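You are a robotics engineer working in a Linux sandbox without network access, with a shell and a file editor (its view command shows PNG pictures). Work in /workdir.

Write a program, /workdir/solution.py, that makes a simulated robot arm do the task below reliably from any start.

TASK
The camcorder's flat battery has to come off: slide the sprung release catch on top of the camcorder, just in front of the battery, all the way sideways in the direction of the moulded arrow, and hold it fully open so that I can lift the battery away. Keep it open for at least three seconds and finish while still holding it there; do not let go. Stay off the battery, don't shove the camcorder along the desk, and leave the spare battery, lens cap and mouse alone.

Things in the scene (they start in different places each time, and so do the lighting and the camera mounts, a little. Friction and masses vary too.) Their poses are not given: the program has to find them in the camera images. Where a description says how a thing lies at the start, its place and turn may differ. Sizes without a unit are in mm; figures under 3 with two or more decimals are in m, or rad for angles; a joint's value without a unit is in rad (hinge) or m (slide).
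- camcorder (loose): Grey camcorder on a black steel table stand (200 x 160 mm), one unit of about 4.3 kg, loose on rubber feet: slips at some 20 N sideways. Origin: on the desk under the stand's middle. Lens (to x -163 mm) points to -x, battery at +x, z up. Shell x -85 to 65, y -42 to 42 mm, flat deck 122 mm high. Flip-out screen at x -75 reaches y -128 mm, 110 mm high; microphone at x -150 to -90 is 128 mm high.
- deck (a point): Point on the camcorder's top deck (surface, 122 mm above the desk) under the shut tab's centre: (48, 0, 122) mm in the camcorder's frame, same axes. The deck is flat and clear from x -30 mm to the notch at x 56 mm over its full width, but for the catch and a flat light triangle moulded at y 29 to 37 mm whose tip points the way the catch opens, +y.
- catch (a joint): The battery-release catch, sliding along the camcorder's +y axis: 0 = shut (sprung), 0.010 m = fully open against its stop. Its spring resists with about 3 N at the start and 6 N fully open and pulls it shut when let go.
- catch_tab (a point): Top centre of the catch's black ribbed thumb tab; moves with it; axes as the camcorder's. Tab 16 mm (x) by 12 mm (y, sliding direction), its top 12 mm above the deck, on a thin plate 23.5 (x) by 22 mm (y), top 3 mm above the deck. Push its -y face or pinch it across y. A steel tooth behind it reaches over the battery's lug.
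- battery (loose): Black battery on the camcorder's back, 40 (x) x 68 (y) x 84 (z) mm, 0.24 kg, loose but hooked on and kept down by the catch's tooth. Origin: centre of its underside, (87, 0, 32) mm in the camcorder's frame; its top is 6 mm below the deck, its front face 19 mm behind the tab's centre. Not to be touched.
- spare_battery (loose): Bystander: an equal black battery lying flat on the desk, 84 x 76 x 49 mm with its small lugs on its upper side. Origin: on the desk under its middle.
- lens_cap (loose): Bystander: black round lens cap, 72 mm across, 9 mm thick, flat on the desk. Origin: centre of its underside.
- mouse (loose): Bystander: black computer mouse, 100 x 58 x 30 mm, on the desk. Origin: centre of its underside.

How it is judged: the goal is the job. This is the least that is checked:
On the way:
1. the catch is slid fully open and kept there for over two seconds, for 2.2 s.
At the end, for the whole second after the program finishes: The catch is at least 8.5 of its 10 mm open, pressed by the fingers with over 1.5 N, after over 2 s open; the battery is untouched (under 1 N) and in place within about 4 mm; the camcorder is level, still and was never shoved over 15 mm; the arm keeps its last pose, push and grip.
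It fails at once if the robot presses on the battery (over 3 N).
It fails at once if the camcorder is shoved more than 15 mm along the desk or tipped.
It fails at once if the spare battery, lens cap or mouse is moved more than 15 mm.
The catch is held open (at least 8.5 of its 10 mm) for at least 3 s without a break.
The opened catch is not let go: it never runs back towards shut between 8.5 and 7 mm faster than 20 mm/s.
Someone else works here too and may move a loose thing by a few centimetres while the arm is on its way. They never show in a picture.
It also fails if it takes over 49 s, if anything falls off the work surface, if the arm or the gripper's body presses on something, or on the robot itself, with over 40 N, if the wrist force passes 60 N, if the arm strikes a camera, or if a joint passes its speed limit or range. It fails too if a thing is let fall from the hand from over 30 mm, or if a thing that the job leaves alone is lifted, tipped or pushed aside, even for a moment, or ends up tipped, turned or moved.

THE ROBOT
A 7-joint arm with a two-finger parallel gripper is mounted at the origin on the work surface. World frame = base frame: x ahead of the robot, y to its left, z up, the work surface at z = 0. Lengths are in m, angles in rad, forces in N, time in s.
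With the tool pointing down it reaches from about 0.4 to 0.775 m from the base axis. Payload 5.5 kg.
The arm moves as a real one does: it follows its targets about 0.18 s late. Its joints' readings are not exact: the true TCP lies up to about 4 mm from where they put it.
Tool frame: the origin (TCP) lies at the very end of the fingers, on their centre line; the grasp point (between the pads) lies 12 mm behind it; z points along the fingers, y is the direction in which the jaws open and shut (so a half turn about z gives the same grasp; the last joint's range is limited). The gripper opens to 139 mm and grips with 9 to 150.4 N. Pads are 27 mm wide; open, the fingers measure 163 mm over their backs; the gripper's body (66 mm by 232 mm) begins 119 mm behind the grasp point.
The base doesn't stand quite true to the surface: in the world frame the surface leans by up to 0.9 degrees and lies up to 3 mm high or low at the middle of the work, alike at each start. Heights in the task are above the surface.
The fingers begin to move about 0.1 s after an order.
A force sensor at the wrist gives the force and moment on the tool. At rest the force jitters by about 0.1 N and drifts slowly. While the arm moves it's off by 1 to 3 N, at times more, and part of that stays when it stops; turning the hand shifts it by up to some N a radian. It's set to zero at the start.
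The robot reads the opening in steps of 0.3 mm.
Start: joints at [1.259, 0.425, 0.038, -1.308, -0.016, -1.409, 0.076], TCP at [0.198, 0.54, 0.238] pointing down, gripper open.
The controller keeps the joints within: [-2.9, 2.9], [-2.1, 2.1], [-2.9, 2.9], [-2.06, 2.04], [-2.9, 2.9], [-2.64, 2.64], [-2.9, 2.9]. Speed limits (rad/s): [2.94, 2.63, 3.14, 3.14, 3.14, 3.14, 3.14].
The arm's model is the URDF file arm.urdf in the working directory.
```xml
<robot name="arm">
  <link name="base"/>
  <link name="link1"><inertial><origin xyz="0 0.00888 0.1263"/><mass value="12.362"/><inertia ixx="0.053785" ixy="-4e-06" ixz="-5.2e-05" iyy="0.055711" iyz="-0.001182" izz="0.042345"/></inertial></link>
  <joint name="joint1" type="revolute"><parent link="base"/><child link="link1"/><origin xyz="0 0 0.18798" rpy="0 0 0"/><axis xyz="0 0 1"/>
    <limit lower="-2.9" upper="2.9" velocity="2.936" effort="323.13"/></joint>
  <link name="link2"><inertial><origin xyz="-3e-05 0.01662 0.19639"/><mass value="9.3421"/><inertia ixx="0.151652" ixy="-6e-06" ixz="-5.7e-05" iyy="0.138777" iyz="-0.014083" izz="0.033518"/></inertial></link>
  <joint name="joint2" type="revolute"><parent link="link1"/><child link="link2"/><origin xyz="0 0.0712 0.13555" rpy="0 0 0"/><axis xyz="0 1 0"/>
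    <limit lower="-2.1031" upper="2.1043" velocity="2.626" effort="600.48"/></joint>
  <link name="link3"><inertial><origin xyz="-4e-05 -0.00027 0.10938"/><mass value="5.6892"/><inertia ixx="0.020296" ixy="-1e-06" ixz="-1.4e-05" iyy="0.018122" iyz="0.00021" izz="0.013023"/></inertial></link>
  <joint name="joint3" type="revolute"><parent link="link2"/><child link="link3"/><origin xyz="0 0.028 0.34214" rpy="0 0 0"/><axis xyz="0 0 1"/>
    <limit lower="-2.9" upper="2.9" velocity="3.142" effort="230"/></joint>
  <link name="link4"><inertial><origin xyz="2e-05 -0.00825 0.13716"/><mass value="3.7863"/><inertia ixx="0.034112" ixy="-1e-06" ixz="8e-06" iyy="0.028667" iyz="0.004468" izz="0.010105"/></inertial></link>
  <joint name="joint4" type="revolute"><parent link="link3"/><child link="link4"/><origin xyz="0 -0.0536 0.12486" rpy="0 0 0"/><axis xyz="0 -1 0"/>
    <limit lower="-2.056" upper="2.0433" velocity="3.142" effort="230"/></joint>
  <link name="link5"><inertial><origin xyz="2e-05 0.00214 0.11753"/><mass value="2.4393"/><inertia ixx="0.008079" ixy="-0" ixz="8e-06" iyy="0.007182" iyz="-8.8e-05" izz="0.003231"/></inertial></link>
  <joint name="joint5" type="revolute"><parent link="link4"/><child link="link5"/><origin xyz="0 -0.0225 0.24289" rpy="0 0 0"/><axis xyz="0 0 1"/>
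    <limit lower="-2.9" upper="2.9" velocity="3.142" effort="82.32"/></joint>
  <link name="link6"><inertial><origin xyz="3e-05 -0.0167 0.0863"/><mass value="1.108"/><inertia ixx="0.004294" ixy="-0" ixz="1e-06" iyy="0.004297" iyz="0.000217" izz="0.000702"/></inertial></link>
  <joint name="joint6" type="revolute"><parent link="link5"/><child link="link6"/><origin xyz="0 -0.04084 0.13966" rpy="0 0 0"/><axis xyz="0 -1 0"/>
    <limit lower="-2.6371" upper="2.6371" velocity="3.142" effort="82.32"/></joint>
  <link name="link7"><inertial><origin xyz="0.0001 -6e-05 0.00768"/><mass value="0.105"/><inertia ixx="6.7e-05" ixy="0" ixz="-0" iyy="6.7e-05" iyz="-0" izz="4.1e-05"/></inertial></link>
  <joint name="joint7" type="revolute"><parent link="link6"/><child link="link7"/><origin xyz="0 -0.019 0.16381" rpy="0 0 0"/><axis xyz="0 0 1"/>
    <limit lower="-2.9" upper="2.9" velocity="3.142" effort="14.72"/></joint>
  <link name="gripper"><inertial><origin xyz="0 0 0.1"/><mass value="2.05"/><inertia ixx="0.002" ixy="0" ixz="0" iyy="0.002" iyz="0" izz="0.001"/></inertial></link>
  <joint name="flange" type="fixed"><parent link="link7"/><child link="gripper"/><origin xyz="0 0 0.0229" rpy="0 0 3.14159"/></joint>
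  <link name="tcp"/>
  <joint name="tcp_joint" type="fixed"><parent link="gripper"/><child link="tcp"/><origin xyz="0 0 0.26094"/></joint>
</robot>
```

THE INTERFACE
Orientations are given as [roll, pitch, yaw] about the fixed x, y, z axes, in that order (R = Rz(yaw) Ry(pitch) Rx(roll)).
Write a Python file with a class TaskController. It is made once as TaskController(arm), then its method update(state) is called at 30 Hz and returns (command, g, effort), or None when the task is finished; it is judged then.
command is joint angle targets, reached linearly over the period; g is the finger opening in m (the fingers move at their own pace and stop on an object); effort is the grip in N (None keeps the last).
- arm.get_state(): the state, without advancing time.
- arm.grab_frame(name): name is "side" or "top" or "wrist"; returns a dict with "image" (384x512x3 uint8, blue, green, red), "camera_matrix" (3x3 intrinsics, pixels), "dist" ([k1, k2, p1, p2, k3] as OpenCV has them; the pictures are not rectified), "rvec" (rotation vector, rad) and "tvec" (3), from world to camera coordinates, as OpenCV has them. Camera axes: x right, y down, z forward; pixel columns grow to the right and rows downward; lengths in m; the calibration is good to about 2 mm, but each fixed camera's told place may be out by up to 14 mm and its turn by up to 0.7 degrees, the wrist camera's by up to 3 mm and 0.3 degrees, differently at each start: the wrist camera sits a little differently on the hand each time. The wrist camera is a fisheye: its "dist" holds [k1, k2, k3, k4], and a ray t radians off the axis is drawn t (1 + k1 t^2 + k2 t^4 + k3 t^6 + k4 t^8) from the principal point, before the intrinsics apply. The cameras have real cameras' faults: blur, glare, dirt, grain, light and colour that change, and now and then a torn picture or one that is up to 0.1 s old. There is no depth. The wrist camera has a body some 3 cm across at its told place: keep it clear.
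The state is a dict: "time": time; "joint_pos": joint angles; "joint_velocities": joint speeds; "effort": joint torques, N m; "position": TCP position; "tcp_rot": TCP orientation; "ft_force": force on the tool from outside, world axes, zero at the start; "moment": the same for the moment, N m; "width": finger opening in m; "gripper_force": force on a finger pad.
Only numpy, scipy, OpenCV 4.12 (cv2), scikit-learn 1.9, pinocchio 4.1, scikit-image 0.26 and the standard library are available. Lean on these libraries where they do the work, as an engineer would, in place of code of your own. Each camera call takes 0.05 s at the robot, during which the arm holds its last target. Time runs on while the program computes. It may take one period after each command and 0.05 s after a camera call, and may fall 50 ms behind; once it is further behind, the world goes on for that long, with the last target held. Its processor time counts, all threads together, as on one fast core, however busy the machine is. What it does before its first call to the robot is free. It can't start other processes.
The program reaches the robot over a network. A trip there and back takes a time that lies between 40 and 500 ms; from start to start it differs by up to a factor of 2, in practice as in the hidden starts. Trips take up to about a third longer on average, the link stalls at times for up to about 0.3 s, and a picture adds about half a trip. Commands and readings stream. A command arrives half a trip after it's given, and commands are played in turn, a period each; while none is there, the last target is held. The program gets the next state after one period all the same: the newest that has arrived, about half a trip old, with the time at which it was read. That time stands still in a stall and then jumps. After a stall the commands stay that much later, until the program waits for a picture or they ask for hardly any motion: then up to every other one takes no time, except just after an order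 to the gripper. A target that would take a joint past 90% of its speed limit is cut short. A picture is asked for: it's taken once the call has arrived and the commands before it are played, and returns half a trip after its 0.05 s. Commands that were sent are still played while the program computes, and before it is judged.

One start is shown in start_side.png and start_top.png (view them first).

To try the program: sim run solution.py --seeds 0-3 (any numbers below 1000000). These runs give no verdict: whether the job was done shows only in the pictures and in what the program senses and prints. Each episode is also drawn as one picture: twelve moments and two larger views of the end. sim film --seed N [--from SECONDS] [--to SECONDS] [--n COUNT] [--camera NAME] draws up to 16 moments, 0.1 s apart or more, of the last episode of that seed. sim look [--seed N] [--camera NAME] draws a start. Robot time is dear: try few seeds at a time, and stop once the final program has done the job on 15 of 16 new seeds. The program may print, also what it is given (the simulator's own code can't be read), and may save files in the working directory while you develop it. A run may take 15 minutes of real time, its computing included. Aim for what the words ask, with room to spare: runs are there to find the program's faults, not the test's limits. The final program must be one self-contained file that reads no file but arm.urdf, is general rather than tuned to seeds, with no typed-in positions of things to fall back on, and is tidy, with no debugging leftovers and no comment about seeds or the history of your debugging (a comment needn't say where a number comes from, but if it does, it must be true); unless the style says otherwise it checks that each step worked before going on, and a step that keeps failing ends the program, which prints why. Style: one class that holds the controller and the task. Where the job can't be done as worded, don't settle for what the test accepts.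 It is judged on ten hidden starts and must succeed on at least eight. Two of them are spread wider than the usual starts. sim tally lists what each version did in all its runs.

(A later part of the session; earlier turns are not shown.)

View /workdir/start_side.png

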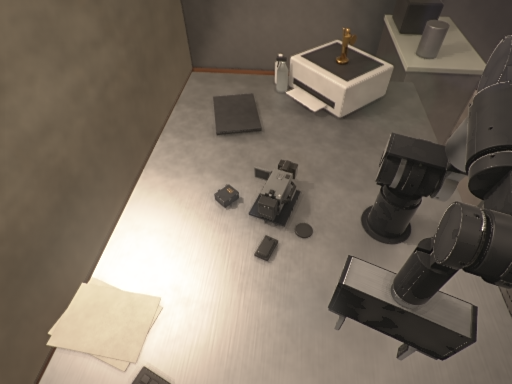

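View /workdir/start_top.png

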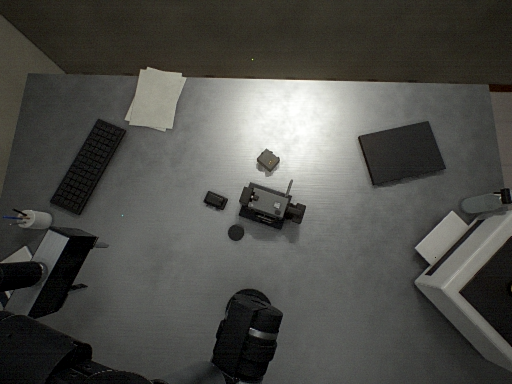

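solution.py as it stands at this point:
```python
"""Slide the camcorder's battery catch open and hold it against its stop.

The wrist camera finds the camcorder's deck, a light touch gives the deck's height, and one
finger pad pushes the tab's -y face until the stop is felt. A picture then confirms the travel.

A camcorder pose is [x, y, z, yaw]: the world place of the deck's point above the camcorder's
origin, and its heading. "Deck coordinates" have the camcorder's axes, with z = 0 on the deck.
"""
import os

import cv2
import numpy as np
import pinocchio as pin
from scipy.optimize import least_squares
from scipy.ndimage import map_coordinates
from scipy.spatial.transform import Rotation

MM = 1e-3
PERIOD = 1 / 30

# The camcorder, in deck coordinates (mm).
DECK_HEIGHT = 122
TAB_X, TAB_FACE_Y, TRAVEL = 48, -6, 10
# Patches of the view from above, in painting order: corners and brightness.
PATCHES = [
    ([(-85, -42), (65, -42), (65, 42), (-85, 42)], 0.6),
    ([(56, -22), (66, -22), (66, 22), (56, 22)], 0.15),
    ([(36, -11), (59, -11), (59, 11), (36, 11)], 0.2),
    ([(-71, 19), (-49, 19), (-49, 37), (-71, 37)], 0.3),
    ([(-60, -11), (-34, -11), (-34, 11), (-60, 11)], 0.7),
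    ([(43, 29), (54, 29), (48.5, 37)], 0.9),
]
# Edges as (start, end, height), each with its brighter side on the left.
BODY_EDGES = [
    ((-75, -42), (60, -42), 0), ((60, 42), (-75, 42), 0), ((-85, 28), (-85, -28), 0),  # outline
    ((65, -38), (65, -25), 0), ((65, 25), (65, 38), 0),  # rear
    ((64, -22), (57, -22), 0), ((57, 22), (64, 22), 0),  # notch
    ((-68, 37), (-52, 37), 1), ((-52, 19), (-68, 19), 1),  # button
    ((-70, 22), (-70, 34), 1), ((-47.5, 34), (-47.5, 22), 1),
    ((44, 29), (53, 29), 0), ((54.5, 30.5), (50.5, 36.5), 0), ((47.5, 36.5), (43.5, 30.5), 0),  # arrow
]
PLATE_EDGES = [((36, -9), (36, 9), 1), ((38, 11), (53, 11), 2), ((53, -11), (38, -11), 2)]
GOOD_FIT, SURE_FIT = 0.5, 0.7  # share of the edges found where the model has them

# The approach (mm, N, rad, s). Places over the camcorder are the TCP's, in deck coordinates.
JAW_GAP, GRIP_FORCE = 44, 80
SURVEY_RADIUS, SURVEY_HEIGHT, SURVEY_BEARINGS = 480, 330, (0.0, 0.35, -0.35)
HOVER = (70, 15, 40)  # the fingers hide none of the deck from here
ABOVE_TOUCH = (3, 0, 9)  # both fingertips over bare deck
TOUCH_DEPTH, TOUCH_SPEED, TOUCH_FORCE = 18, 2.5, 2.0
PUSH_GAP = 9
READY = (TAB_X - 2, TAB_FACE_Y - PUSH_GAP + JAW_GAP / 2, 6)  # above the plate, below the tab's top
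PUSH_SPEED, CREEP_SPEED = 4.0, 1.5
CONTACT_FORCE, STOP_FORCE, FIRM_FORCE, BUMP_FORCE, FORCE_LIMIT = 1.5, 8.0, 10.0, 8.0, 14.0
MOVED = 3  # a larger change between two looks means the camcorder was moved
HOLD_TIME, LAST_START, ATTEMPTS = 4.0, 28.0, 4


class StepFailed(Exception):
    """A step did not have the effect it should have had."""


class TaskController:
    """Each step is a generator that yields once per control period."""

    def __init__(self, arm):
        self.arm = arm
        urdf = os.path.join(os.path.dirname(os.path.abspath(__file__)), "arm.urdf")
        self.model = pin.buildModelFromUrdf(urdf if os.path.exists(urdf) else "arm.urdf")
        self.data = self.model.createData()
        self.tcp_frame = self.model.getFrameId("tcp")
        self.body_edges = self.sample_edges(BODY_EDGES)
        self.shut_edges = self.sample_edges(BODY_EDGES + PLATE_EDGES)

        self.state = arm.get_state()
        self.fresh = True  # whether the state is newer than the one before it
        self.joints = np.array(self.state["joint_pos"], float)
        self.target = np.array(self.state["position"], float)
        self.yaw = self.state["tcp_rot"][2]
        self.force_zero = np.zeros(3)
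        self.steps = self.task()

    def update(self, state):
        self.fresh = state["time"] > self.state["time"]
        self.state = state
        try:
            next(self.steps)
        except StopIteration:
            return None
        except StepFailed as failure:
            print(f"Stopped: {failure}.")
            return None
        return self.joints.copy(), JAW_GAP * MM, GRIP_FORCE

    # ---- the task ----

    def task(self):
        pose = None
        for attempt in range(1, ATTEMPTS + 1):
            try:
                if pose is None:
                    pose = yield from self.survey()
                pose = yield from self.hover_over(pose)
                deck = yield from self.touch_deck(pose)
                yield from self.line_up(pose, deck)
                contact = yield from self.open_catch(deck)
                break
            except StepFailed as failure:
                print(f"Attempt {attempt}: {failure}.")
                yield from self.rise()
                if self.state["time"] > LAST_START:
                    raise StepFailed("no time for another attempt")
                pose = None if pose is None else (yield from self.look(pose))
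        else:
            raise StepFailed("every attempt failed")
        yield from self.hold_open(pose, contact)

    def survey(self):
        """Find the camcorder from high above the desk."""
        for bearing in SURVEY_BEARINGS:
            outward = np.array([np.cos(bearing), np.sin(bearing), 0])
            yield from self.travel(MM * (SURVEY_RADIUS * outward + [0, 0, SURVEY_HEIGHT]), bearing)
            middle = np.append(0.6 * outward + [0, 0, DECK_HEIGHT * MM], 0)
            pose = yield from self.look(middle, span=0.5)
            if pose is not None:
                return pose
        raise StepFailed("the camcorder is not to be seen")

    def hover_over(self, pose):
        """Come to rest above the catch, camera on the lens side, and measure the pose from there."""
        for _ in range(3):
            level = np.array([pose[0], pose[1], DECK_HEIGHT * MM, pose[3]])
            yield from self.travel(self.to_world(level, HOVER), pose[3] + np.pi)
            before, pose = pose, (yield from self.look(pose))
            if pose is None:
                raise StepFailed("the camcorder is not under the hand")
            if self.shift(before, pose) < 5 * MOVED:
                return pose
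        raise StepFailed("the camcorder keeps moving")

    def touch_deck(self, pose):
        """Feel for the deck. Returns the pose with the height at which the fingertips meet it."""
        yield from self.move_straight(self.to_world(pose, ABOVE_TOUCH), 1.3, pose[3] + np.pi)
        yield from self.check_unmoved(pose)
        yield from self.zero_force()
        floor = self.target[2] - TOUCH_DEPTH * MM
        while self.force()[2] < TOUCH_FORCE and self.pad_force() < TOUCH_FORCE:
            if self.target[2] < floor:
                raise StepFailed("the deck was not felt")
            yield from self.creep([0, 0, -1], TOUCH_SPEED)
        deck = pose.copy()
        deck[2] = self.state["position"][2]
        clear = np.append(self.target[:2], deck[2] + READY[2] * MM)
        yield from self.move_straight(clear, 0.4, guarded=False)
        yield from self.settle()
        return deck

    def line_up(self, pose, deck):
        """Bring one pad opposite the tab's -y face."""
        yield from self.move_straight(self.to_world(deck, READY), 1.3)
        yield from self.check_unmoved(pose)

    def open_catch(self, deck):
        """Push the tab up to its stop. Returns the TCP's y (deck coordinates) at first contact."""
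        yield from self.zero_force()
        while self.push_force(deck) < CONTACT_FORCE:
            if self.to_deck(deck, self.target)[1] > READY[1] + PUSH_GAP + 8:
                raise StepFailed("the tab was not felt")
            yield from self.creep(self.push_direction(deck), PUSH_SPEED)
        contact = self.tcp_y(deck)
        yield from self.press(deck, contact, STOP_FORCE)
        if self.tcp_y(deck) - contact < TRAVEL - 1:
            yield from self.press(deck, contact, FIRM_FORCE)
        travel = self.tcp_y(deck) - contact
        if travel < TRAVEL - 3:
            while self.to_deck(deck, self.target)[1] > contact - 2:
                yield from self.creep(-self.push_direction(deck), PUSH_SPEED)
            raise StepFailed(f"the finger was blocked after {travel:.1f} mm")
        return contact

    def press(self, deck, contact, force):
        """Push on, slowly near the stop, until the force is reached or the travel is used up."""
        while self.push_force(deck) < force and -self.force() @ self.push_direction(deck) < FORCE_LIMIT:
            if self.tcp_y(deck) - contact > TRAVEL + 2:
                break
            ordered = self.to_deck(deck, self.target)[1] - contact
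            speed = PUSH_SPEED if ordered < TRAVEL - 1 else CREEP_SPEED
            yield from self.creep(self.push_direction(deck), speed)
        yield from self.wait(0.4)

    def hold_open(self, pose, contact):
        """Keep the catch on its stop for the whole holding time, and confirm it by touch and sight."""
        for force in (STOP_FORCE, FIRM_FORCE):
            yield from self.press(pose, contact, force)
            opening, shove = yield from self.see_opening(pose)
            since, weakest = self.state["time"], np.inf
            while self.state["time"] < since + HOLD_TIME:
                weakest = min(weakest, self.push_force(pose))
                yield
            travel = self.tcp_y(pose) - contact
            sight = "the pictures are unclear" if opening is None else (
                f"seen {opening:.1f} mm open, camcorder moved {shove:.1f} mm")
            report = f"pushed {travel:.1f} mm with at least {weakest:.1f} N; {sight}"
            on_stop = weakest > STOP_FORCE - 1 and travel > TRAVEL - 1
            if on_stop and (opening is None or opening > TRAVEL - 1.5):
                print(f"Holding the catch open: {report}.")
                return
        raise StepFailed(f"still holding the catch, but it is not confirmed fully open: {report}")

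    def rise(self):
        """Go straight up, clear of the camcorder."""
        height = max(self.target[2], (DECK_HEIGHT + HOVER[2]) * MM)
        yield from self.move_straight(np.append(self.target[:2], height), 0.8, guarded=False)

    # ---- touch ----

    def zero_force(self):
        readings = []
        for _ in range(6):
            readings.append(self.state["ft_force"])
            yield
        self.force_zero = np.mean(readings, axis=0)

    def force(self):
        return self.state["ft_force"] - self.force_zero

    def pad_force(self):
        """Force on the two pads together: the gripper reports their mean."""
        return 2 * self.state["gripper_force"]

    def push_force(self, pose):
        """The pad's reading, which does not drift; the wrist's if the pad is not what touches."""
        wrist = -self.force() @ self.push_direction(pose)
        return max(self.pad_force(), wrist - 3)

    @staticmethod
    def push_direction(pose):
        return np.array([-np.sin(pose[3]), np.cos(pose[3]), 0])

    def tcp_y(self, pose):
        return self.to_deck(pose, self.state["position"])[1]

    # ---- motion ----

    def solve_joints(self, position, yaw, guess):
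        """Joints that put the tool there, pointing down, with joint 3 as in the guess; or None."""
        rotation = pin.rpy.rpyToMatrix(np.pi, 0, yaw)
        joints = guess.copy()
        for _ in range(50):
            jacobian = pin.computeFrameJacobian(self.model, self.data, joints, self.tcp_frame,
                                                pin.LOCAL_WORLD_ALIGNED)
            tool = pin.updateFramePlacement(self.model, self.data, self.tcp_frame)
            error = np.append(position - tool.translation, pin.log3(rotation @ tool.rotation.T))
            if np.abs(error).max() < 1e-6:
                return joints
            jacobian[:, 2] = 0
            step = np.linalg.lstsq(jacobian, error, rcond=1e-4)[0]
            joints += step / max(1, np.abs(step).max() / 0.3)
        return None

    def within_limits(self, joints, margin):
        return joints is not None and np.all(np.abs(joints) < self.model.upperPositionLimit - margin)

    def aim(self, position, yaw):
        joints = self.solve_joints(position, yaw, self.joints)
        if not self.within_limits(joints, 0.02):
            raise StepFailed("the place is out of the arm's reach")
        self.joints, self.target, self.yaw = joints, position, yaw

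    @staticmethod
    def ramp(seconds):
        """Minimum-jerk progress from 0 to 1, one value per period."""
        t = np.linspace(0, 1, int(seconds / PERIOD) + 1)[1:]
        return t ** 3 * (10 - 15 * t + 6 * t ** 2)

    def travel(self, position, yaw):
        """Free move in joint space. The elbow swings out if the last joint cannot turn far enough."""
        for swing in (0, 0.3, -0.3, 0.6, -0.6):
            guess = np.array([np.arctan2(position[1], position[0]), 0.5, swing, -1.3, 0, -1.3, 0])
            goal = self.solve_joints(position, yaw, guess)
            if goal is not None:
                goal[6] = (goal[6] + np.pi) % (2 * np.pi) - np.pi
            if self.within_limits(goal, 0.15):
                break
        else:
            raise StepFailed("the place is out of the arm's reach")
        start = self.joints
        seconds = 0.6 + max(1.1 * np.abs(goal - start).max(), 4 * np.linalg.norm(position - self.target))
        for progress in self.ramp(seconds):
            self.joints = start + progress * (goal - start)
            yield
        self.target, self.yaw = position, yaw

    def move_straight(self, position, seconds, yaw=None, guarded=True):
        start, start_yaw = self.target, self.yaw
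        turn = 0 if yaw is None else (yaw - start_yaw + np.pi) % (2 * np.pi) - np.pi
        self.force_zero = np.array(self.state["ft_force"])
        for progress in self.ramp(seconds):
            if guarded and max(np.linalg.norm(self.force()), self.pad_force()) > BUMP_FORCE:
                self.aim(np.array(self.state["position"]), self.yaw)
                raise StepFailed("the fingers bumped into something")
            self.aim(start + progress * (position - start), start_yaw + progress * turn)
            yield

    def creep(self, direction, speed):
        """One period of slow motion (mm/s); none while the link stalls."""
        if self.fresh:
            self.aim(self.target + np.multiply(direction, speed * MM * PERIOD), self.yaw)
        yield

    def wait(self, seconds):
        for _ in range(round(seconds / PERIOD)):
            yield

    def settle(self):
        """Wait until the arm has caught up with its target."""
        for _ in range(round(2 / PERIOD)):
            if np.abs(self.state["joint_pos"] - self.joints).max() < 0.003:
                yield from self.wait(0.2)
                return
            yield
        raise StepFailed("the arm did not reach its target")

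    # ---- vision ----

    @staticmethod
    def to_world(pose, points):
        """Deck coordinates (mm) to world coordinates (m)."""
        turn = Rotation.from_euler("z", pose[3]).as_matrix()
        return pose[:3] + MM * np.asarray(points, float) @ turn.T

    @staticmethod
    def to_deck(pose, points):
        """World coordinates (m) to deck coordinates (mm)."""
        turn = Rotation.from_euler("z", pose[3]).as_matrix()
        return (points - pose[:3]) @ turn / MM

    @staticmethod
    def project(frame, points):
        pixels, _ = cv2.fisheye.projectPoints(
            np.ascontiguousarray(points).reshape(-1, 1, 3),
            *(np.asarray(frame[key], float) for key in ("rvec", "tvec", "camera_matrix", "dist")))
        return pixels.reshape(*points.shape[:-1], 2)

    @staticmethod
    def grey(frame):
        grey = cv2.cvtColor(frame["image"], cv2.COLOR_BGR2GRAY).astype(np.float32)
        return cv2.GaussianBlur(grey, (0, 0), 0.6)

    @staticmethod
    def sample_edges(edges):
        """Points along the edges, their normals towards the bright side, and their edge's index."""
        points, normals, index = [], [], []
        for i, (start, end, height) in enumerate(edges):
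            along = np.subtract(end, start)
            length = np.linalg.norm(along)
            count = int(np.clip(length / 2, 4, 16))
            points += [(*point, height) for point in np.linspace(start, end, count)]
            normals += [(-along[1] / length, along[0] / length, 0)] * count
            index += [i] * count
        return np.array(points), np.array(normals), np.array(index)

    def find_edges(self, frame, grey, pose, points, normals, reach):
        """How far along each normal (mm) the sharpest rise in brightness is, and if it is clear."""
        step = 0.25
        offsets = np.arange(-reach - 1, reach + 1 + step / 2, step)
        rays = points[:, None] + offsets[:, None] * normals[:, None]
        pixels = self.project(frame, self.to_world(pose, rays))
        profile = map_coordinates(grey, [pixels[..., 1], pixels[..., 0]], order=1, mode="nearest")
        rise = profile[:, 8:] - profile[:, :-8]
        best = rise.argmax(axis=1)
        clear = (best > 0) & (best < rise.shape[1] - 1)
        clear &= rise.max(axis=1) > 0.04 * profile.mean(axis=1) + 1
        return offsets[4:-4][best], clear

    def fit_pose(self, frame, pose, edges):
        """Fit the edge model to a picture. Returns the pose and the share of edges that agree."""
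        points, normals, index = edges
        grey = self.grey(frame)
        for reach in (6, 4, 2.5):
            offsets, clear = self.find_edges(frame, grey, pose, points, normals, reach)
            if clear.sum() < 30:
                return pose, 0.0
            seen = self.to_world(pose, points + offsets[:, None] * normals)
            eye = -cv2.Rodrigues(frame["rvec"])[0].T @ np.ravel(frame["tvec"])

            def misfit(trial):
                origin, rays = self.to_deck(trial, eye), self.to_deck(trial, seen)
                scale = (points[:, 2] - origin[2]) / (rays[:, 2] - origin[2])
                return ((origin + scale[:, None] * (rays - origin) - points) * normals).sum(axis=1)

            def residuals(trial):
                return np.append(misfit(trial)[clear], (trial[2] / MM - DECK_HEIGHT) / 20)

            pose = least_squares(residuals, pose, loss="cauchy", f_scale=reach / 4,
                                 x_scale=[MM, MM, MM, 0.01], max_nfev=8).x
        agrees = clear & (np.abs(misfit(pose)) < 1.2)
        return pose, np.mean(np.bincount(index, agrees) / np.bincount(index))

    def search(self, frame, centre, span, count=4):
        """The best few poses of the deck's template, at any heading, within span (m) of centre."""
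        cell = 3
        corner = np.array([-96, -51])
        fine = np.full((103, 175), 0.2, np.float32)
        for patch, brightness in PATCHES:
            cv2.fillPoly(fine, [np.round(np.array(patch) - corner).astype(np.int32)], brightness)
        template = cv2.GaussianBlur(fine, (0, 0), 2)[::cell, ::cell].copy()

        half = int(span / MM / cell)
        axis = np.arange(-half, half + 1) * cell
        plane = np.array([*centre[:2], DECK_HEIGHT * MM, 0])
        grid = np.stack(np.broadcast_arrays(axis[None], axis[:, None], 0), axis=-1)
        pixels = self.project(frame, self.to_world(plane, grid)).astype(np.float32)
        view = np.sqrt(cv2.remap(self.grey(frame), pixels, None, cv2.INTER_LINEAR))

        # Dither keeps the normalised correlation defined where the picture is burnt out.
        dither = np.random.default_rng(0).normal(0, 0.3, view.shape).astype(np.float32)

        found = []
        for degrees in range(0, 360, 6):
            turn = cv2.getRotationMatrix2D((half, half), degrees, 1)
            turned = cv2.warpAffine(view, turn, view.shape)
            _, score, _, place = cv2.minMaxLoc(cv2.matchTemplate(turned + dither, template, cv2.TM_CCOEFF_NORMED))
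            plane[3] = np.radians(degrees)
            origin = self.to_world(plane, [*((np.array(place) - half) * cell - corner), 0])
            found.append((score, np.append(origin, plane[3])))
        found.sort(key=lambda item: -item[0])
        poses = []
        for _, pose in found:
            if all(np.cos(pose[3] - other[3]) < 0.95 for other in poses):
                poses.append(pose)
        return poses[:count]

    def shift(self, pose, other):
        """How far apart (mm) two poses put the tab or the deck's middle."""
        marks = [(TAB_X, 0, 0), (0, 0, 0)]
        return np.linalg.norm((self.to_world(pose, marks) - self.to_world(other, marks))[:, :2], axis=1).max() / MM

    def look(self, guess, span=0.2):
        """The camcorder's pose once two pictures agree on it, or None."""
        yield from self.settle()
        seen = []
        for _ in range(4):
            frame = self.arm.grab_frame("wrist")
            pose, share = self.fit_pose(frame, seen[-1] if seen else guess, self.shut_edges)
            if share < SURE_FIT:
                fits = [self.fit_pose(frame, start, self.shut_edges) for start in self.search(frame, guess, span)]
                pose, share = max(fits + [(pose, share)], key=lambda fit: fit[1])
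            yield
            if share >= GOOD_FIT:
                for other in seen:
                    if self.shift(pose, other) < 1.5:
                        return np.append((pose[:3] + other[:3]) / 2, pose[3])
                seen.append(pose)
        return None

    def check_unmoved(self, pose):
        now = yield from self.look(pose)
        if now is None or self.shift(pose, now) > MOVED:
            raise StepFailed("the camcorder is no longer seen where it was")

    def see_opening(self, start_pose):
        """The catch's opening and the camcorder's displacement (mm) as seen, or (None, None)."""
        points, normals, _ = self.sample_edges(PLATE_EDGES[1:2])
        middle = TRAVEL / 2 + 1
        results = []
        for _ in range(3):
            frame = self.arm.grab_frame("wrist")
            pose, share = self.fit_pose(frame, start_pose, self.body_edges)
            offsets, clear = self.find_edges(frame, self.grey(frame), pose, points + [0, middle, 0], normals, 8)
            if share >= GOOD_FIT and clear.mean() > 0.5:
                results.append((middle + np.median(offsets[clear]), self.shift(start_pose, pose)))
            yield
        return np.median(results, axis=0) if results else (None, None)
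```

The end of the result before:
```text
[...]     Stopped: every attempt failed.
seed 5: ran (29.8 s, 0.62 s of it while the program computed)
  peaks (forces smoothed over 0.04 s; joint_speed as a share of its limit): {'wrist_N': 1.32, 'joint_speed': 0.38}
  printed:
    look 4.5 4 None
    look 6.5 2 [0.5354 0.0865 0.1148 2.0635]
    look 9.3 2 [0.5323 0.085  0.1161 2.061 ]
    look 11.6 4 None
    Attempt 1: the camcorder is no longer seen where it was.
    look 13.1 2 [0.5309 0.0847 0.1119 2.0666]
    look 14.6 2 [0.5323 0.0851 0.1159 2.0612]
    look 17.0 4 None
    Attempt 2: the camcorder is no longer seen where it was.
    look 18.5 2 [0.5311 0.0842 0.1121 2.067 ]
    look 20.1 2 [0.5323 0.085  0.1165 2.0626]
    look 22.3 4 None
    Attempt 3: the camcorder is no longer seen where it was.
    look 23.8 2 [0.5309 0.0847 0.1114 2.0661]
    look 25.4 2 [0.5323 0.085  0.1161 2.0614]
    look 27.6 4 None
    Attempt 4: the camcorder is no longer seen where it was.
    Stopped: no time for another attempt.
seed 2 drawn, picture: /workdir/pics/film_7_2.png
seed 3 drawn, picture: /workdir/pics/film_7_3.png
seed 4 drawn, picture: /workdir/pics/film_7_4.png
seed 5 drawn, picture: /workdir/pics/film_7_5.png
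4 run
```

```bash
cd /workdir; cat > dev/t5.py <<'E'
from dev.u import *
import solution as S
np.set_printoptions(precision=1,suppress=True,linewidth=170)
from dev.fake import T
rows=[]
for k in range(-4,0):
    d=load('r_',k);F=d['frames'];Lk=d['looks']
    good=[l for l in Lk if l[2] is not None]; p=good[1][2]; print(p*1000)
    ids=[0,good[1][0],good[1][1]]
    rows.append(np.hstack([F[0]['image'][:280]]+[cv2.resize(rect(F[i],p[[0,1,3]],(-.11,.11),(-.07,.07),.0005,p[2]),(440,280)) for i in ids]))
    for i in ids[:2]:
        q,sh=T.fit_pose(F[i],p,T.shut_edges)
        pts,n,idx=T.shut_edges
        o,c=T.find_edges(F[i],T.grey(F[i]),q,pts,n,2.5)
        print(round(sh,2),np.array([np.median(o[idx==k]) for k in range(idx.max()+1)]))
cv2.imwrite('m.png',np.vstack(rows))
E
cat > dev/fake.py <<'E'
import solution as S
class A:
    def get_state(s): return dict(joint_pos=[1.259,.425,.038,-1.308,-.016,-1.409,.076],position=[.198,.54,.238],tcp_rot=[3.14,0,1.219],time=0)
T=S.TaskController(A())
E
python -m dev.t5
```

View /workdir/m.png

```text
[ 624.4 -204.4  113.7 1895.1]
0.72 [ 0.2  0.2  0.2 -0.5 -0.5  1.2  0.4 -0.4 -0.1  2.  -1.4  0.4  1.  -1.1  2.5  0.2  0. ]
0.76 [ 0.2 -0.4  0.2  0.  -0.5  1.2  0.  -0.2  0.5  1.5 -1.8  0.5  0.  -0.2  2.   0.5  0.5]
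[ 505.8    3.8  114.1 5493. ]
0.9 [ 0.2  0.8  0.2 -0.2 -1.   0.9  0.   0.  -0.2  0.5 -0.5 -0.1 -0.2 -0.1  0.8  0.2  0.2]
0.93 [ 0.   0.8  0.2  0.  -0.5  1.2  0.   0.   0.8  0.6 -0.5  0.2 -0.2  0.   1.   0.2  0. ]
[ 532.3   85.   116.1 2061. ]
0.82 [ 0.6  0.   0.5 -0.1 -0.2  0.8  1.  -0.1  0.6  1.  -1.   0.  -0.2  0.1  2.   0.2  0.2]
0.91 [ 0.5  0.   0.2 -0.1 -0.2  1.   0.6  0.   0.2  1.  -1.   0.   0.   0.   2.5  0.2  0.5]
[440.5 -19.7 117.9 881.3]
0.71 [ 0.5  0.8 -0.8 -1.  -2.5  1.   0.4 -0.2  0.2  0.2 -0.2 -0.2 -0.2  0.2  2.2  0.5  0.2]
0.8 [ 0.4  0.1  0.  -0.2 -0.5  0.6  0.9  0.   0.5  1.5 -1.8  0.2  0.  -0.2  2.  -0.2  0. ]
```

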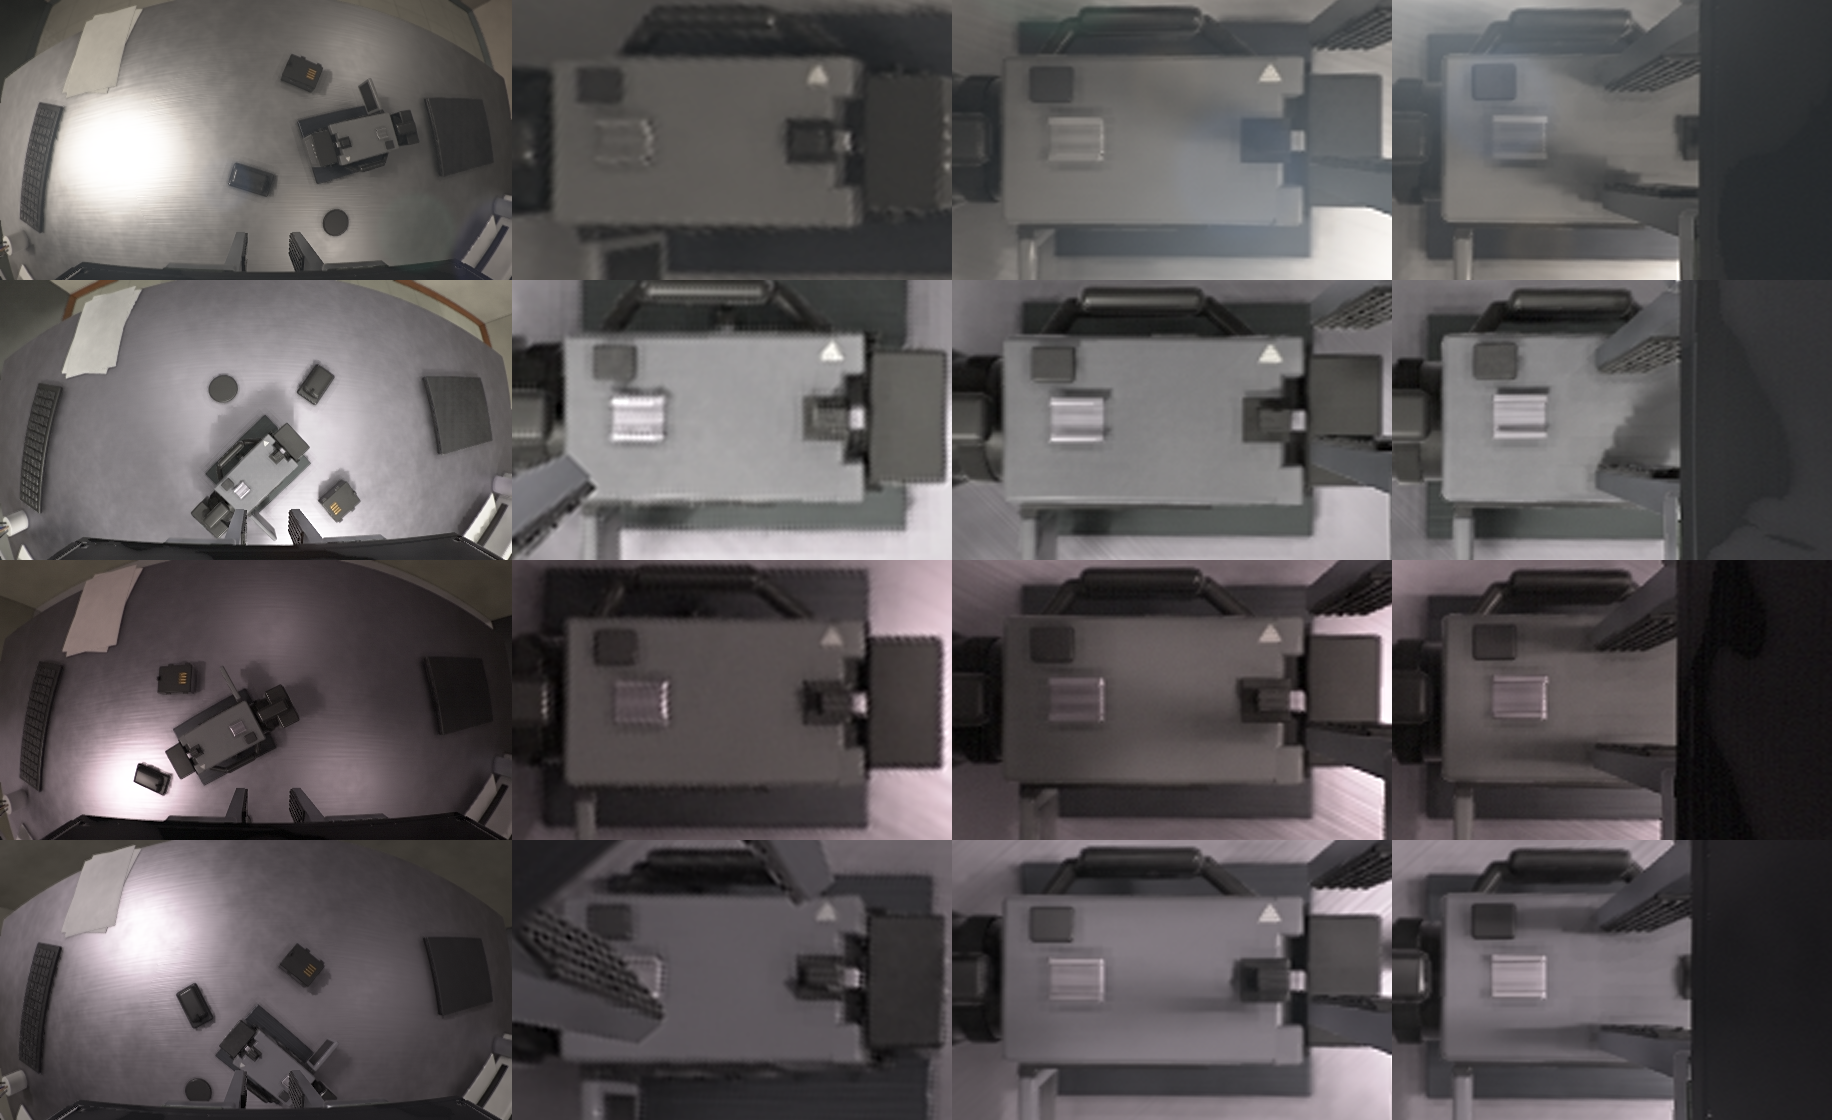

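```bash
cd /workdir; python - <<'E'
s=open('solution.py').read()
def rep(a,b):
    global s
    assert s.count(a)==1,a
    s=s.replace(a,b)
rep(s[s.index('JAW_GAP, GRIP_FORCE'):s.index('PUSH_SPEED, CREEP')],'''JAW_GAP, GRIP_FORCE = 76, 80
SURVEY_RADIUS, SURVEY_HEIGHT, SURVEY_BEARINGS = 420, 330, (0.0, 0.35, -0.35)
HOVER = (70, 15, 40)  # the fingers hide none of the deck from here
PUSH_GAP = 13  # between pad and tab at first: the fingertip is over bare deck, clear of the plate
BESIDE_TAB = (TAB_X - 2, TAB_FACE_Y - PUSH_GAP + JAW_GAP / 2)
CHECK_HEIGHT = 20  # above everything on the deck
PUSH_HEIGHT = 6  # above the plate, below the tab's top
TOUCH_FROM, TOUCH_DEPTH, TOUCH_SPEED, TOUCH_FORCE = 9, 18, 2.5, 2.0
''')
rep('''        yield from self.move_straight(self.to_world(pose, ABOVE_TOUCH), 1.3, pose[3] + np.pi)
        yield from self.check_unmoved(pose)
''','''        yield from self.move_straight(self.to_world(pose, (*BESIDE_TAB, CHECK_HEIGHT)), 0.9, pose[3] + np.pi)
        yield from self.check_unmoved(pose)
        yield from self.move_straight(self.to_world(pose, (*BESIDE_TAB, TOUCH_FROM)), 0.9)
        yield from self.settle()
''')
rep('''        clear = np.append(self.target[:2], deck[2] + READY[2] * MM)
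        yield from self.move_straight(clear, 0.4, guarded=False)
        yield from self.settle()
        return deck

    def line_up(self, pose, deck):
        """Bring one pad opposite the tab's -y face."""
        yield from self.move_straight(self.to_world(deck, READY), 1.3)
        yield from self.check_unmoved(pose)
''','''        yield from self.move_straight(self.to_world(deck, (*BESIDE_TAB, PUSH_HEIGHT)), 0.4, guarded=False)
        yield from self.check_unmoved(pose)
        return deck
''')
rep('''"""Feel for the deck. Returns the pose with the height at which the fingertips meet it."""''','''"""Feel for the deck, then rise to face the tab. Returns the pose with the height felt."""''')
rep("                yield from self.line_up(pose, deck)\n","")
rep("READY[1] + PUSH_GAP + 8","BESIDE_TAB[1] + PUSH_GAP + 8")
rep("((-75, -42), (60, -42), 0), ((60, 42), (-75, 42), 0), ((-85, 28), (-85, -28), 0),  # outline","((-75, -42), (60, -42), -3), ((60, 42), (-75, 42), -3), ((-85, 28), (-85, -28), -3),  # rounded rim")
rep("(0, 0.3, -0.3, 0.6, -0.6)","(0, 0.3, -0.3, 0.6, -0.6, 0.9, -0.9)")
rep("self.within_limits(goal, 0.15)","self.within_limits(goal, 0.12)")
open('solution.py','w').write(s)
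E
sed -i 's/c-16/c-32/' dev/wrap.txt; sed -i 's/\[.48,0,.33\]/[.42,0,.33]/' dev/t4.py; python -m dev.t4 | sed 's/np.float64//g'
cat > dev/t6.py <<'E'
# per-edge offsets with the height fixed at the seen height plus a shift
from dev.u import *
import solution as S
from dev.fake import T
np.set_printoptions(precision=1,suppress=True,linewidth=170)
items=[]
for k in range(len(glob.glob('data/r_*'))):
    d=load('r_',k);good=[l for l in d['looks'] if l[2] is not None]
    items.append((d['frames'][good[1][0]],good[1][2]))
items.append((load('p1')['frames'][5],np.array([.6196,-.0325,.1168,4.753])))
items.append((load('p2')['frames'][1],np.array([.597,.1892,.1168,4.8852])))
O=[]
for f,p in items:
    q,sh=T.fit_pose(f,p,T.shut_edges);pts,n,idx=T.shut_edges
    o,c=T.find_edges(f,T.grey(f),q,pts,n,2.5)
    O.append([np.median(o[idx==k]) for k in range(idx.max()+1)]);print(round(q[2]*1e3,1),round(sh,2),np.array(O[-1]))
print(np.median(O,0))
E
python -m dev.t6
```

```text
0.38 72 [(-180, 'X'), (-175, 'X'), (-170, (-0.9), (0.162)), (-165, (-0.9), (0.162)), (-160, (-0.6), (0.162)), (-155, (-0.3), (0.162)), (-150, (-0.3), (0.162)), (-145, (-0.3), (0.162)), (-140, (-0.3), (0.162)), (-135, (-0.3), (0.162)), (-130, (-0.3), (0.162)), (-125, (-0.3), (0.162)), (-120, (-0.3), (0.162)), (-115, (-0.3), (0.162))]
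0.42 9 [(-180, 'X'), (-175, (-0.9), (0.162)), (-170, (-0.9), (0.162)), (-165, (-0.6), (0.162)), (-160, (-0.6), (0.162)), (-155, (-0.3), (0.162)), (165, 'X'), (170, 'X'), (175, 'X')]
0.5 8 [(-180, 'X'), (-175, (-0.9), (0.162)), (-170, (-0.9), (0.162)), (-165, (-0.6), (0.162)), (-160, (-0.3), (0.162)), (165, (0.3), (0.162)), (170, (0.6), (0.162)), (175, (0.9), (0.162))]
0.6 8 [(-180, (0.9), (0.162)), (-175, (-0.9), (0.162)), (-170, (-0.6), (0.162)), (-165, (-0.6), (0.162)), (-160, (-0.3), (0.162)), (165, (0.3), (0.162)), (170, (0.6), (0.162)), (175, (0.6), (0.162))]
0.7 8 [(-180, (0.9), (0.162)), (-175, 'X'), (-170, (-0.9), (0.162)), (-165, (-0.6), (0.162)), (-160, (-0.3), (0.162)), (165, (0.3), (0.162)), (170, (0.6), (0.162)), (175, (0.6), (0.162))]
0.77 8 [(-180, 'X'), (-175, 'X'), (-170, 'X'), (-165, (-0.9), (0.162)), (-160, (-0.3), (0.162)), (165, (0.3), (0.162)), (170, (0.6), (0.162)), (175, (0.9), (0.162))]
0.8 8 [(-180, 'X'), (-175, 'X'), (-170, 'X'), (-165, 'X'), (-160, 'X'), (165, (0.6), (0.162)), (170, (0.9), (0.162)), (175, 'X')]
115.5 0.9 [ 0.1 -0.8  0.5  0.  -0.5  1.1 -0.2 -0.5  0.5  0.8 -1.   0.2  0.   0.   1.8  0.5  0.2]
115.3 0.93 [-0.2  0.4  0.   0.  -0.5  1.   0.   0.   0.8  0.1  0.   0.1 -0.2  0.   1.   0.2 -0.2]
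117.7 0.91 [ 0.2 -0.4  0.2  0.  -0.1  0.8  0.6 -0.2  0.2  0.2 -0.4 -0.1  0.1  0.   2.5  0.2  0.5]
119.7 0.92 [ 0.4 -0.4  0.2  0.  -0.5  0.5  0.8  0.   0.5  0.8 -1.   0.   0.   0.   2.  -0.2  0. ]
118.1 0.99 [ 0.  -0.1  0.  -0.1 -0.4  0.8 -0.6 -0.1  0.5  0.   0.  -0.2 -0.2 -0.4  1.   0.2 -0.2]
118.8 0.88 [-0.4  0.   0.1  1.2 -1.1  0.2  0.1  0.2 -0.4 -0.2  0.   0.1 -0.6  0.   1.   0.5 -0.2]
[ 0.1 -0.2  0.2  0.  -0.5  0.8  0.1 -0.1  0.5  0.2 -0.2  0.1 -0.1  0.   1.4  0.2 -0.1]
```

```bash
cd /workdir; sed -i 's/((36, -9), (36, 9), 1)/((35, -9), (35, 9), 1)/; s/((-70, 22), (-70, 34), 1), ((-47.5, 34), (-47.5, 22), 1)/((-70.5, 22), (-70.5, 34), 1), ((-48, 34), (-48, 22), 1)/; s/((64, -22), (57, -22), 0)/((64, -22.5), (57, -22.5), 0)/' solution.py; cat solution.py dev/wrap.txt > dbg.py; sim run dbg.py --seeds 2-5
```

```text
seed 2: ran (27.1 s, 0.22 s of it while the program computed)
  peaks (forces smoothed over 0.04 s; joint_speed as a share of its limit): {'wrist_N': 9.71, 'joint_speed': 0.33}
  printed:
    look 3.8 2 [ 0.6262 -0.2067  0.1184  1.8951]
    look 6.2 2 [ 0.6247 -0.2049  0.1161  1.8985]
    look 7.7 2 [ 0.6244 -0.2049  0.1162  1.8963]
    look 13.0 2 [ 0.6245 -0.205   0.1166  1.8961]
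    deck 0.1186 vis-touch -2.5
    contact err -0.5 [-0.24  0.55  0.   -1.43 -0.   -1.17  1.01]
    Holding the catch open: pushed 10.5 mm with at least 9.1 N; seen 10.2 mm open, camcorder moved 0.7 mm.
seed 3: ran (29.22 s, 0.12 s of it while the program computed)
  peaks (forces smoothed over 0.04 s; joint_speed as a share of its limit): {'wrist_N': 12.61, 'joint_speed': 0.44}
  printed:
    look 3.7 2 [ 0.4391 -0.0194  0.1189  0.8826]
    look 7.6 2 [ 0.4403 -0.0199  0.1195  0.8825]
    look 9.2 2 [ 0.44   -0.0195  0.1195  0.8812]
    look 15.3 2 [ 0.4399 -0.0197  0.1196  0.8819]
    deck 0.1201 vis-touch -0.6
    contact err 0.4 [ 0.18  0.24  0.   -1.89  0.   -1.01  2.44]
    Holding the catch open: pushed 10.5 mm with at least 9.5 N; seen 10.2 mm open, camcorder moved 0.3 mm.
seed 4: ran (27.77 s, 0.12 s of it while the program computed)
  peaks (forces smoothed over 0.04 s; joint_speed as a share of its limit): {'wrist_N': 9.2, 'joint_speed': 0.44}
  printed:
    look 3.6 2 [5.0730e-01 5.3000e-03 1.1380e-01 5.4916e+00]
    look 7.8 2 [5.0580e-01 3.8000e-03 1.1550e-01 5.4915e+00]
    look 9.3 2 [5.0620e-01 4.0000e-03 1.1550e-01 5.4891e+00]
    look 13.8 2 [5.0600e-01 4.0000e-03 1.1530e-01 5.4916e+00]
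    deck 0.1197 vis-touch -4.1
    contact err 0.6 [ 0.07  0.49  0.   -1.51  0.   -1.14 -2.28]
    Holding the catch open: pushed 10.4 mm with at least 9.0 N; seen 10.2 mm open, camcorder moved 0.6 mm.
seed 5: ran (27.39 s, 0.31 s of it while the program computed)
  peaks (forces smoothed over 0.04 s; joint_speed as a share of its limit): {'wrist_N': 10.59, 'joint_speed': 0.38}
  printed:
    look 3.9 2 [0.5335 0.0876 0.1139 2.0598]
    look 6.7 2 [0.5326 0.0848 0.1179 2.0631]
    look 8.2 2 [0.5322 0.0848 0.1177 2.0607]
    look 13.5 2 [0.5322 0.0847 0.1176 2.0612]
    deck 0.1205 vis-touch -2.6
    contact err -0.5 [ 0.29  0.33 -0.   -1.76 -0.   -1.05  1.37]
    Holding the catch open: pushed 10.4 mm with at least 9.2 N; seen 9.8 mm open, camcorder moved 1.1 mm.
seed 2 drawn, picture: /workdir/pics/film_11_2.png
seed 3 drawn, picture: /workdir/pics/film_11_3.png
seed 4 drawn, picture: /workdir/pics/film_11_4.png
seed 5 drawn, picture: /workdir/pics/film_11_5.png
4 run
```

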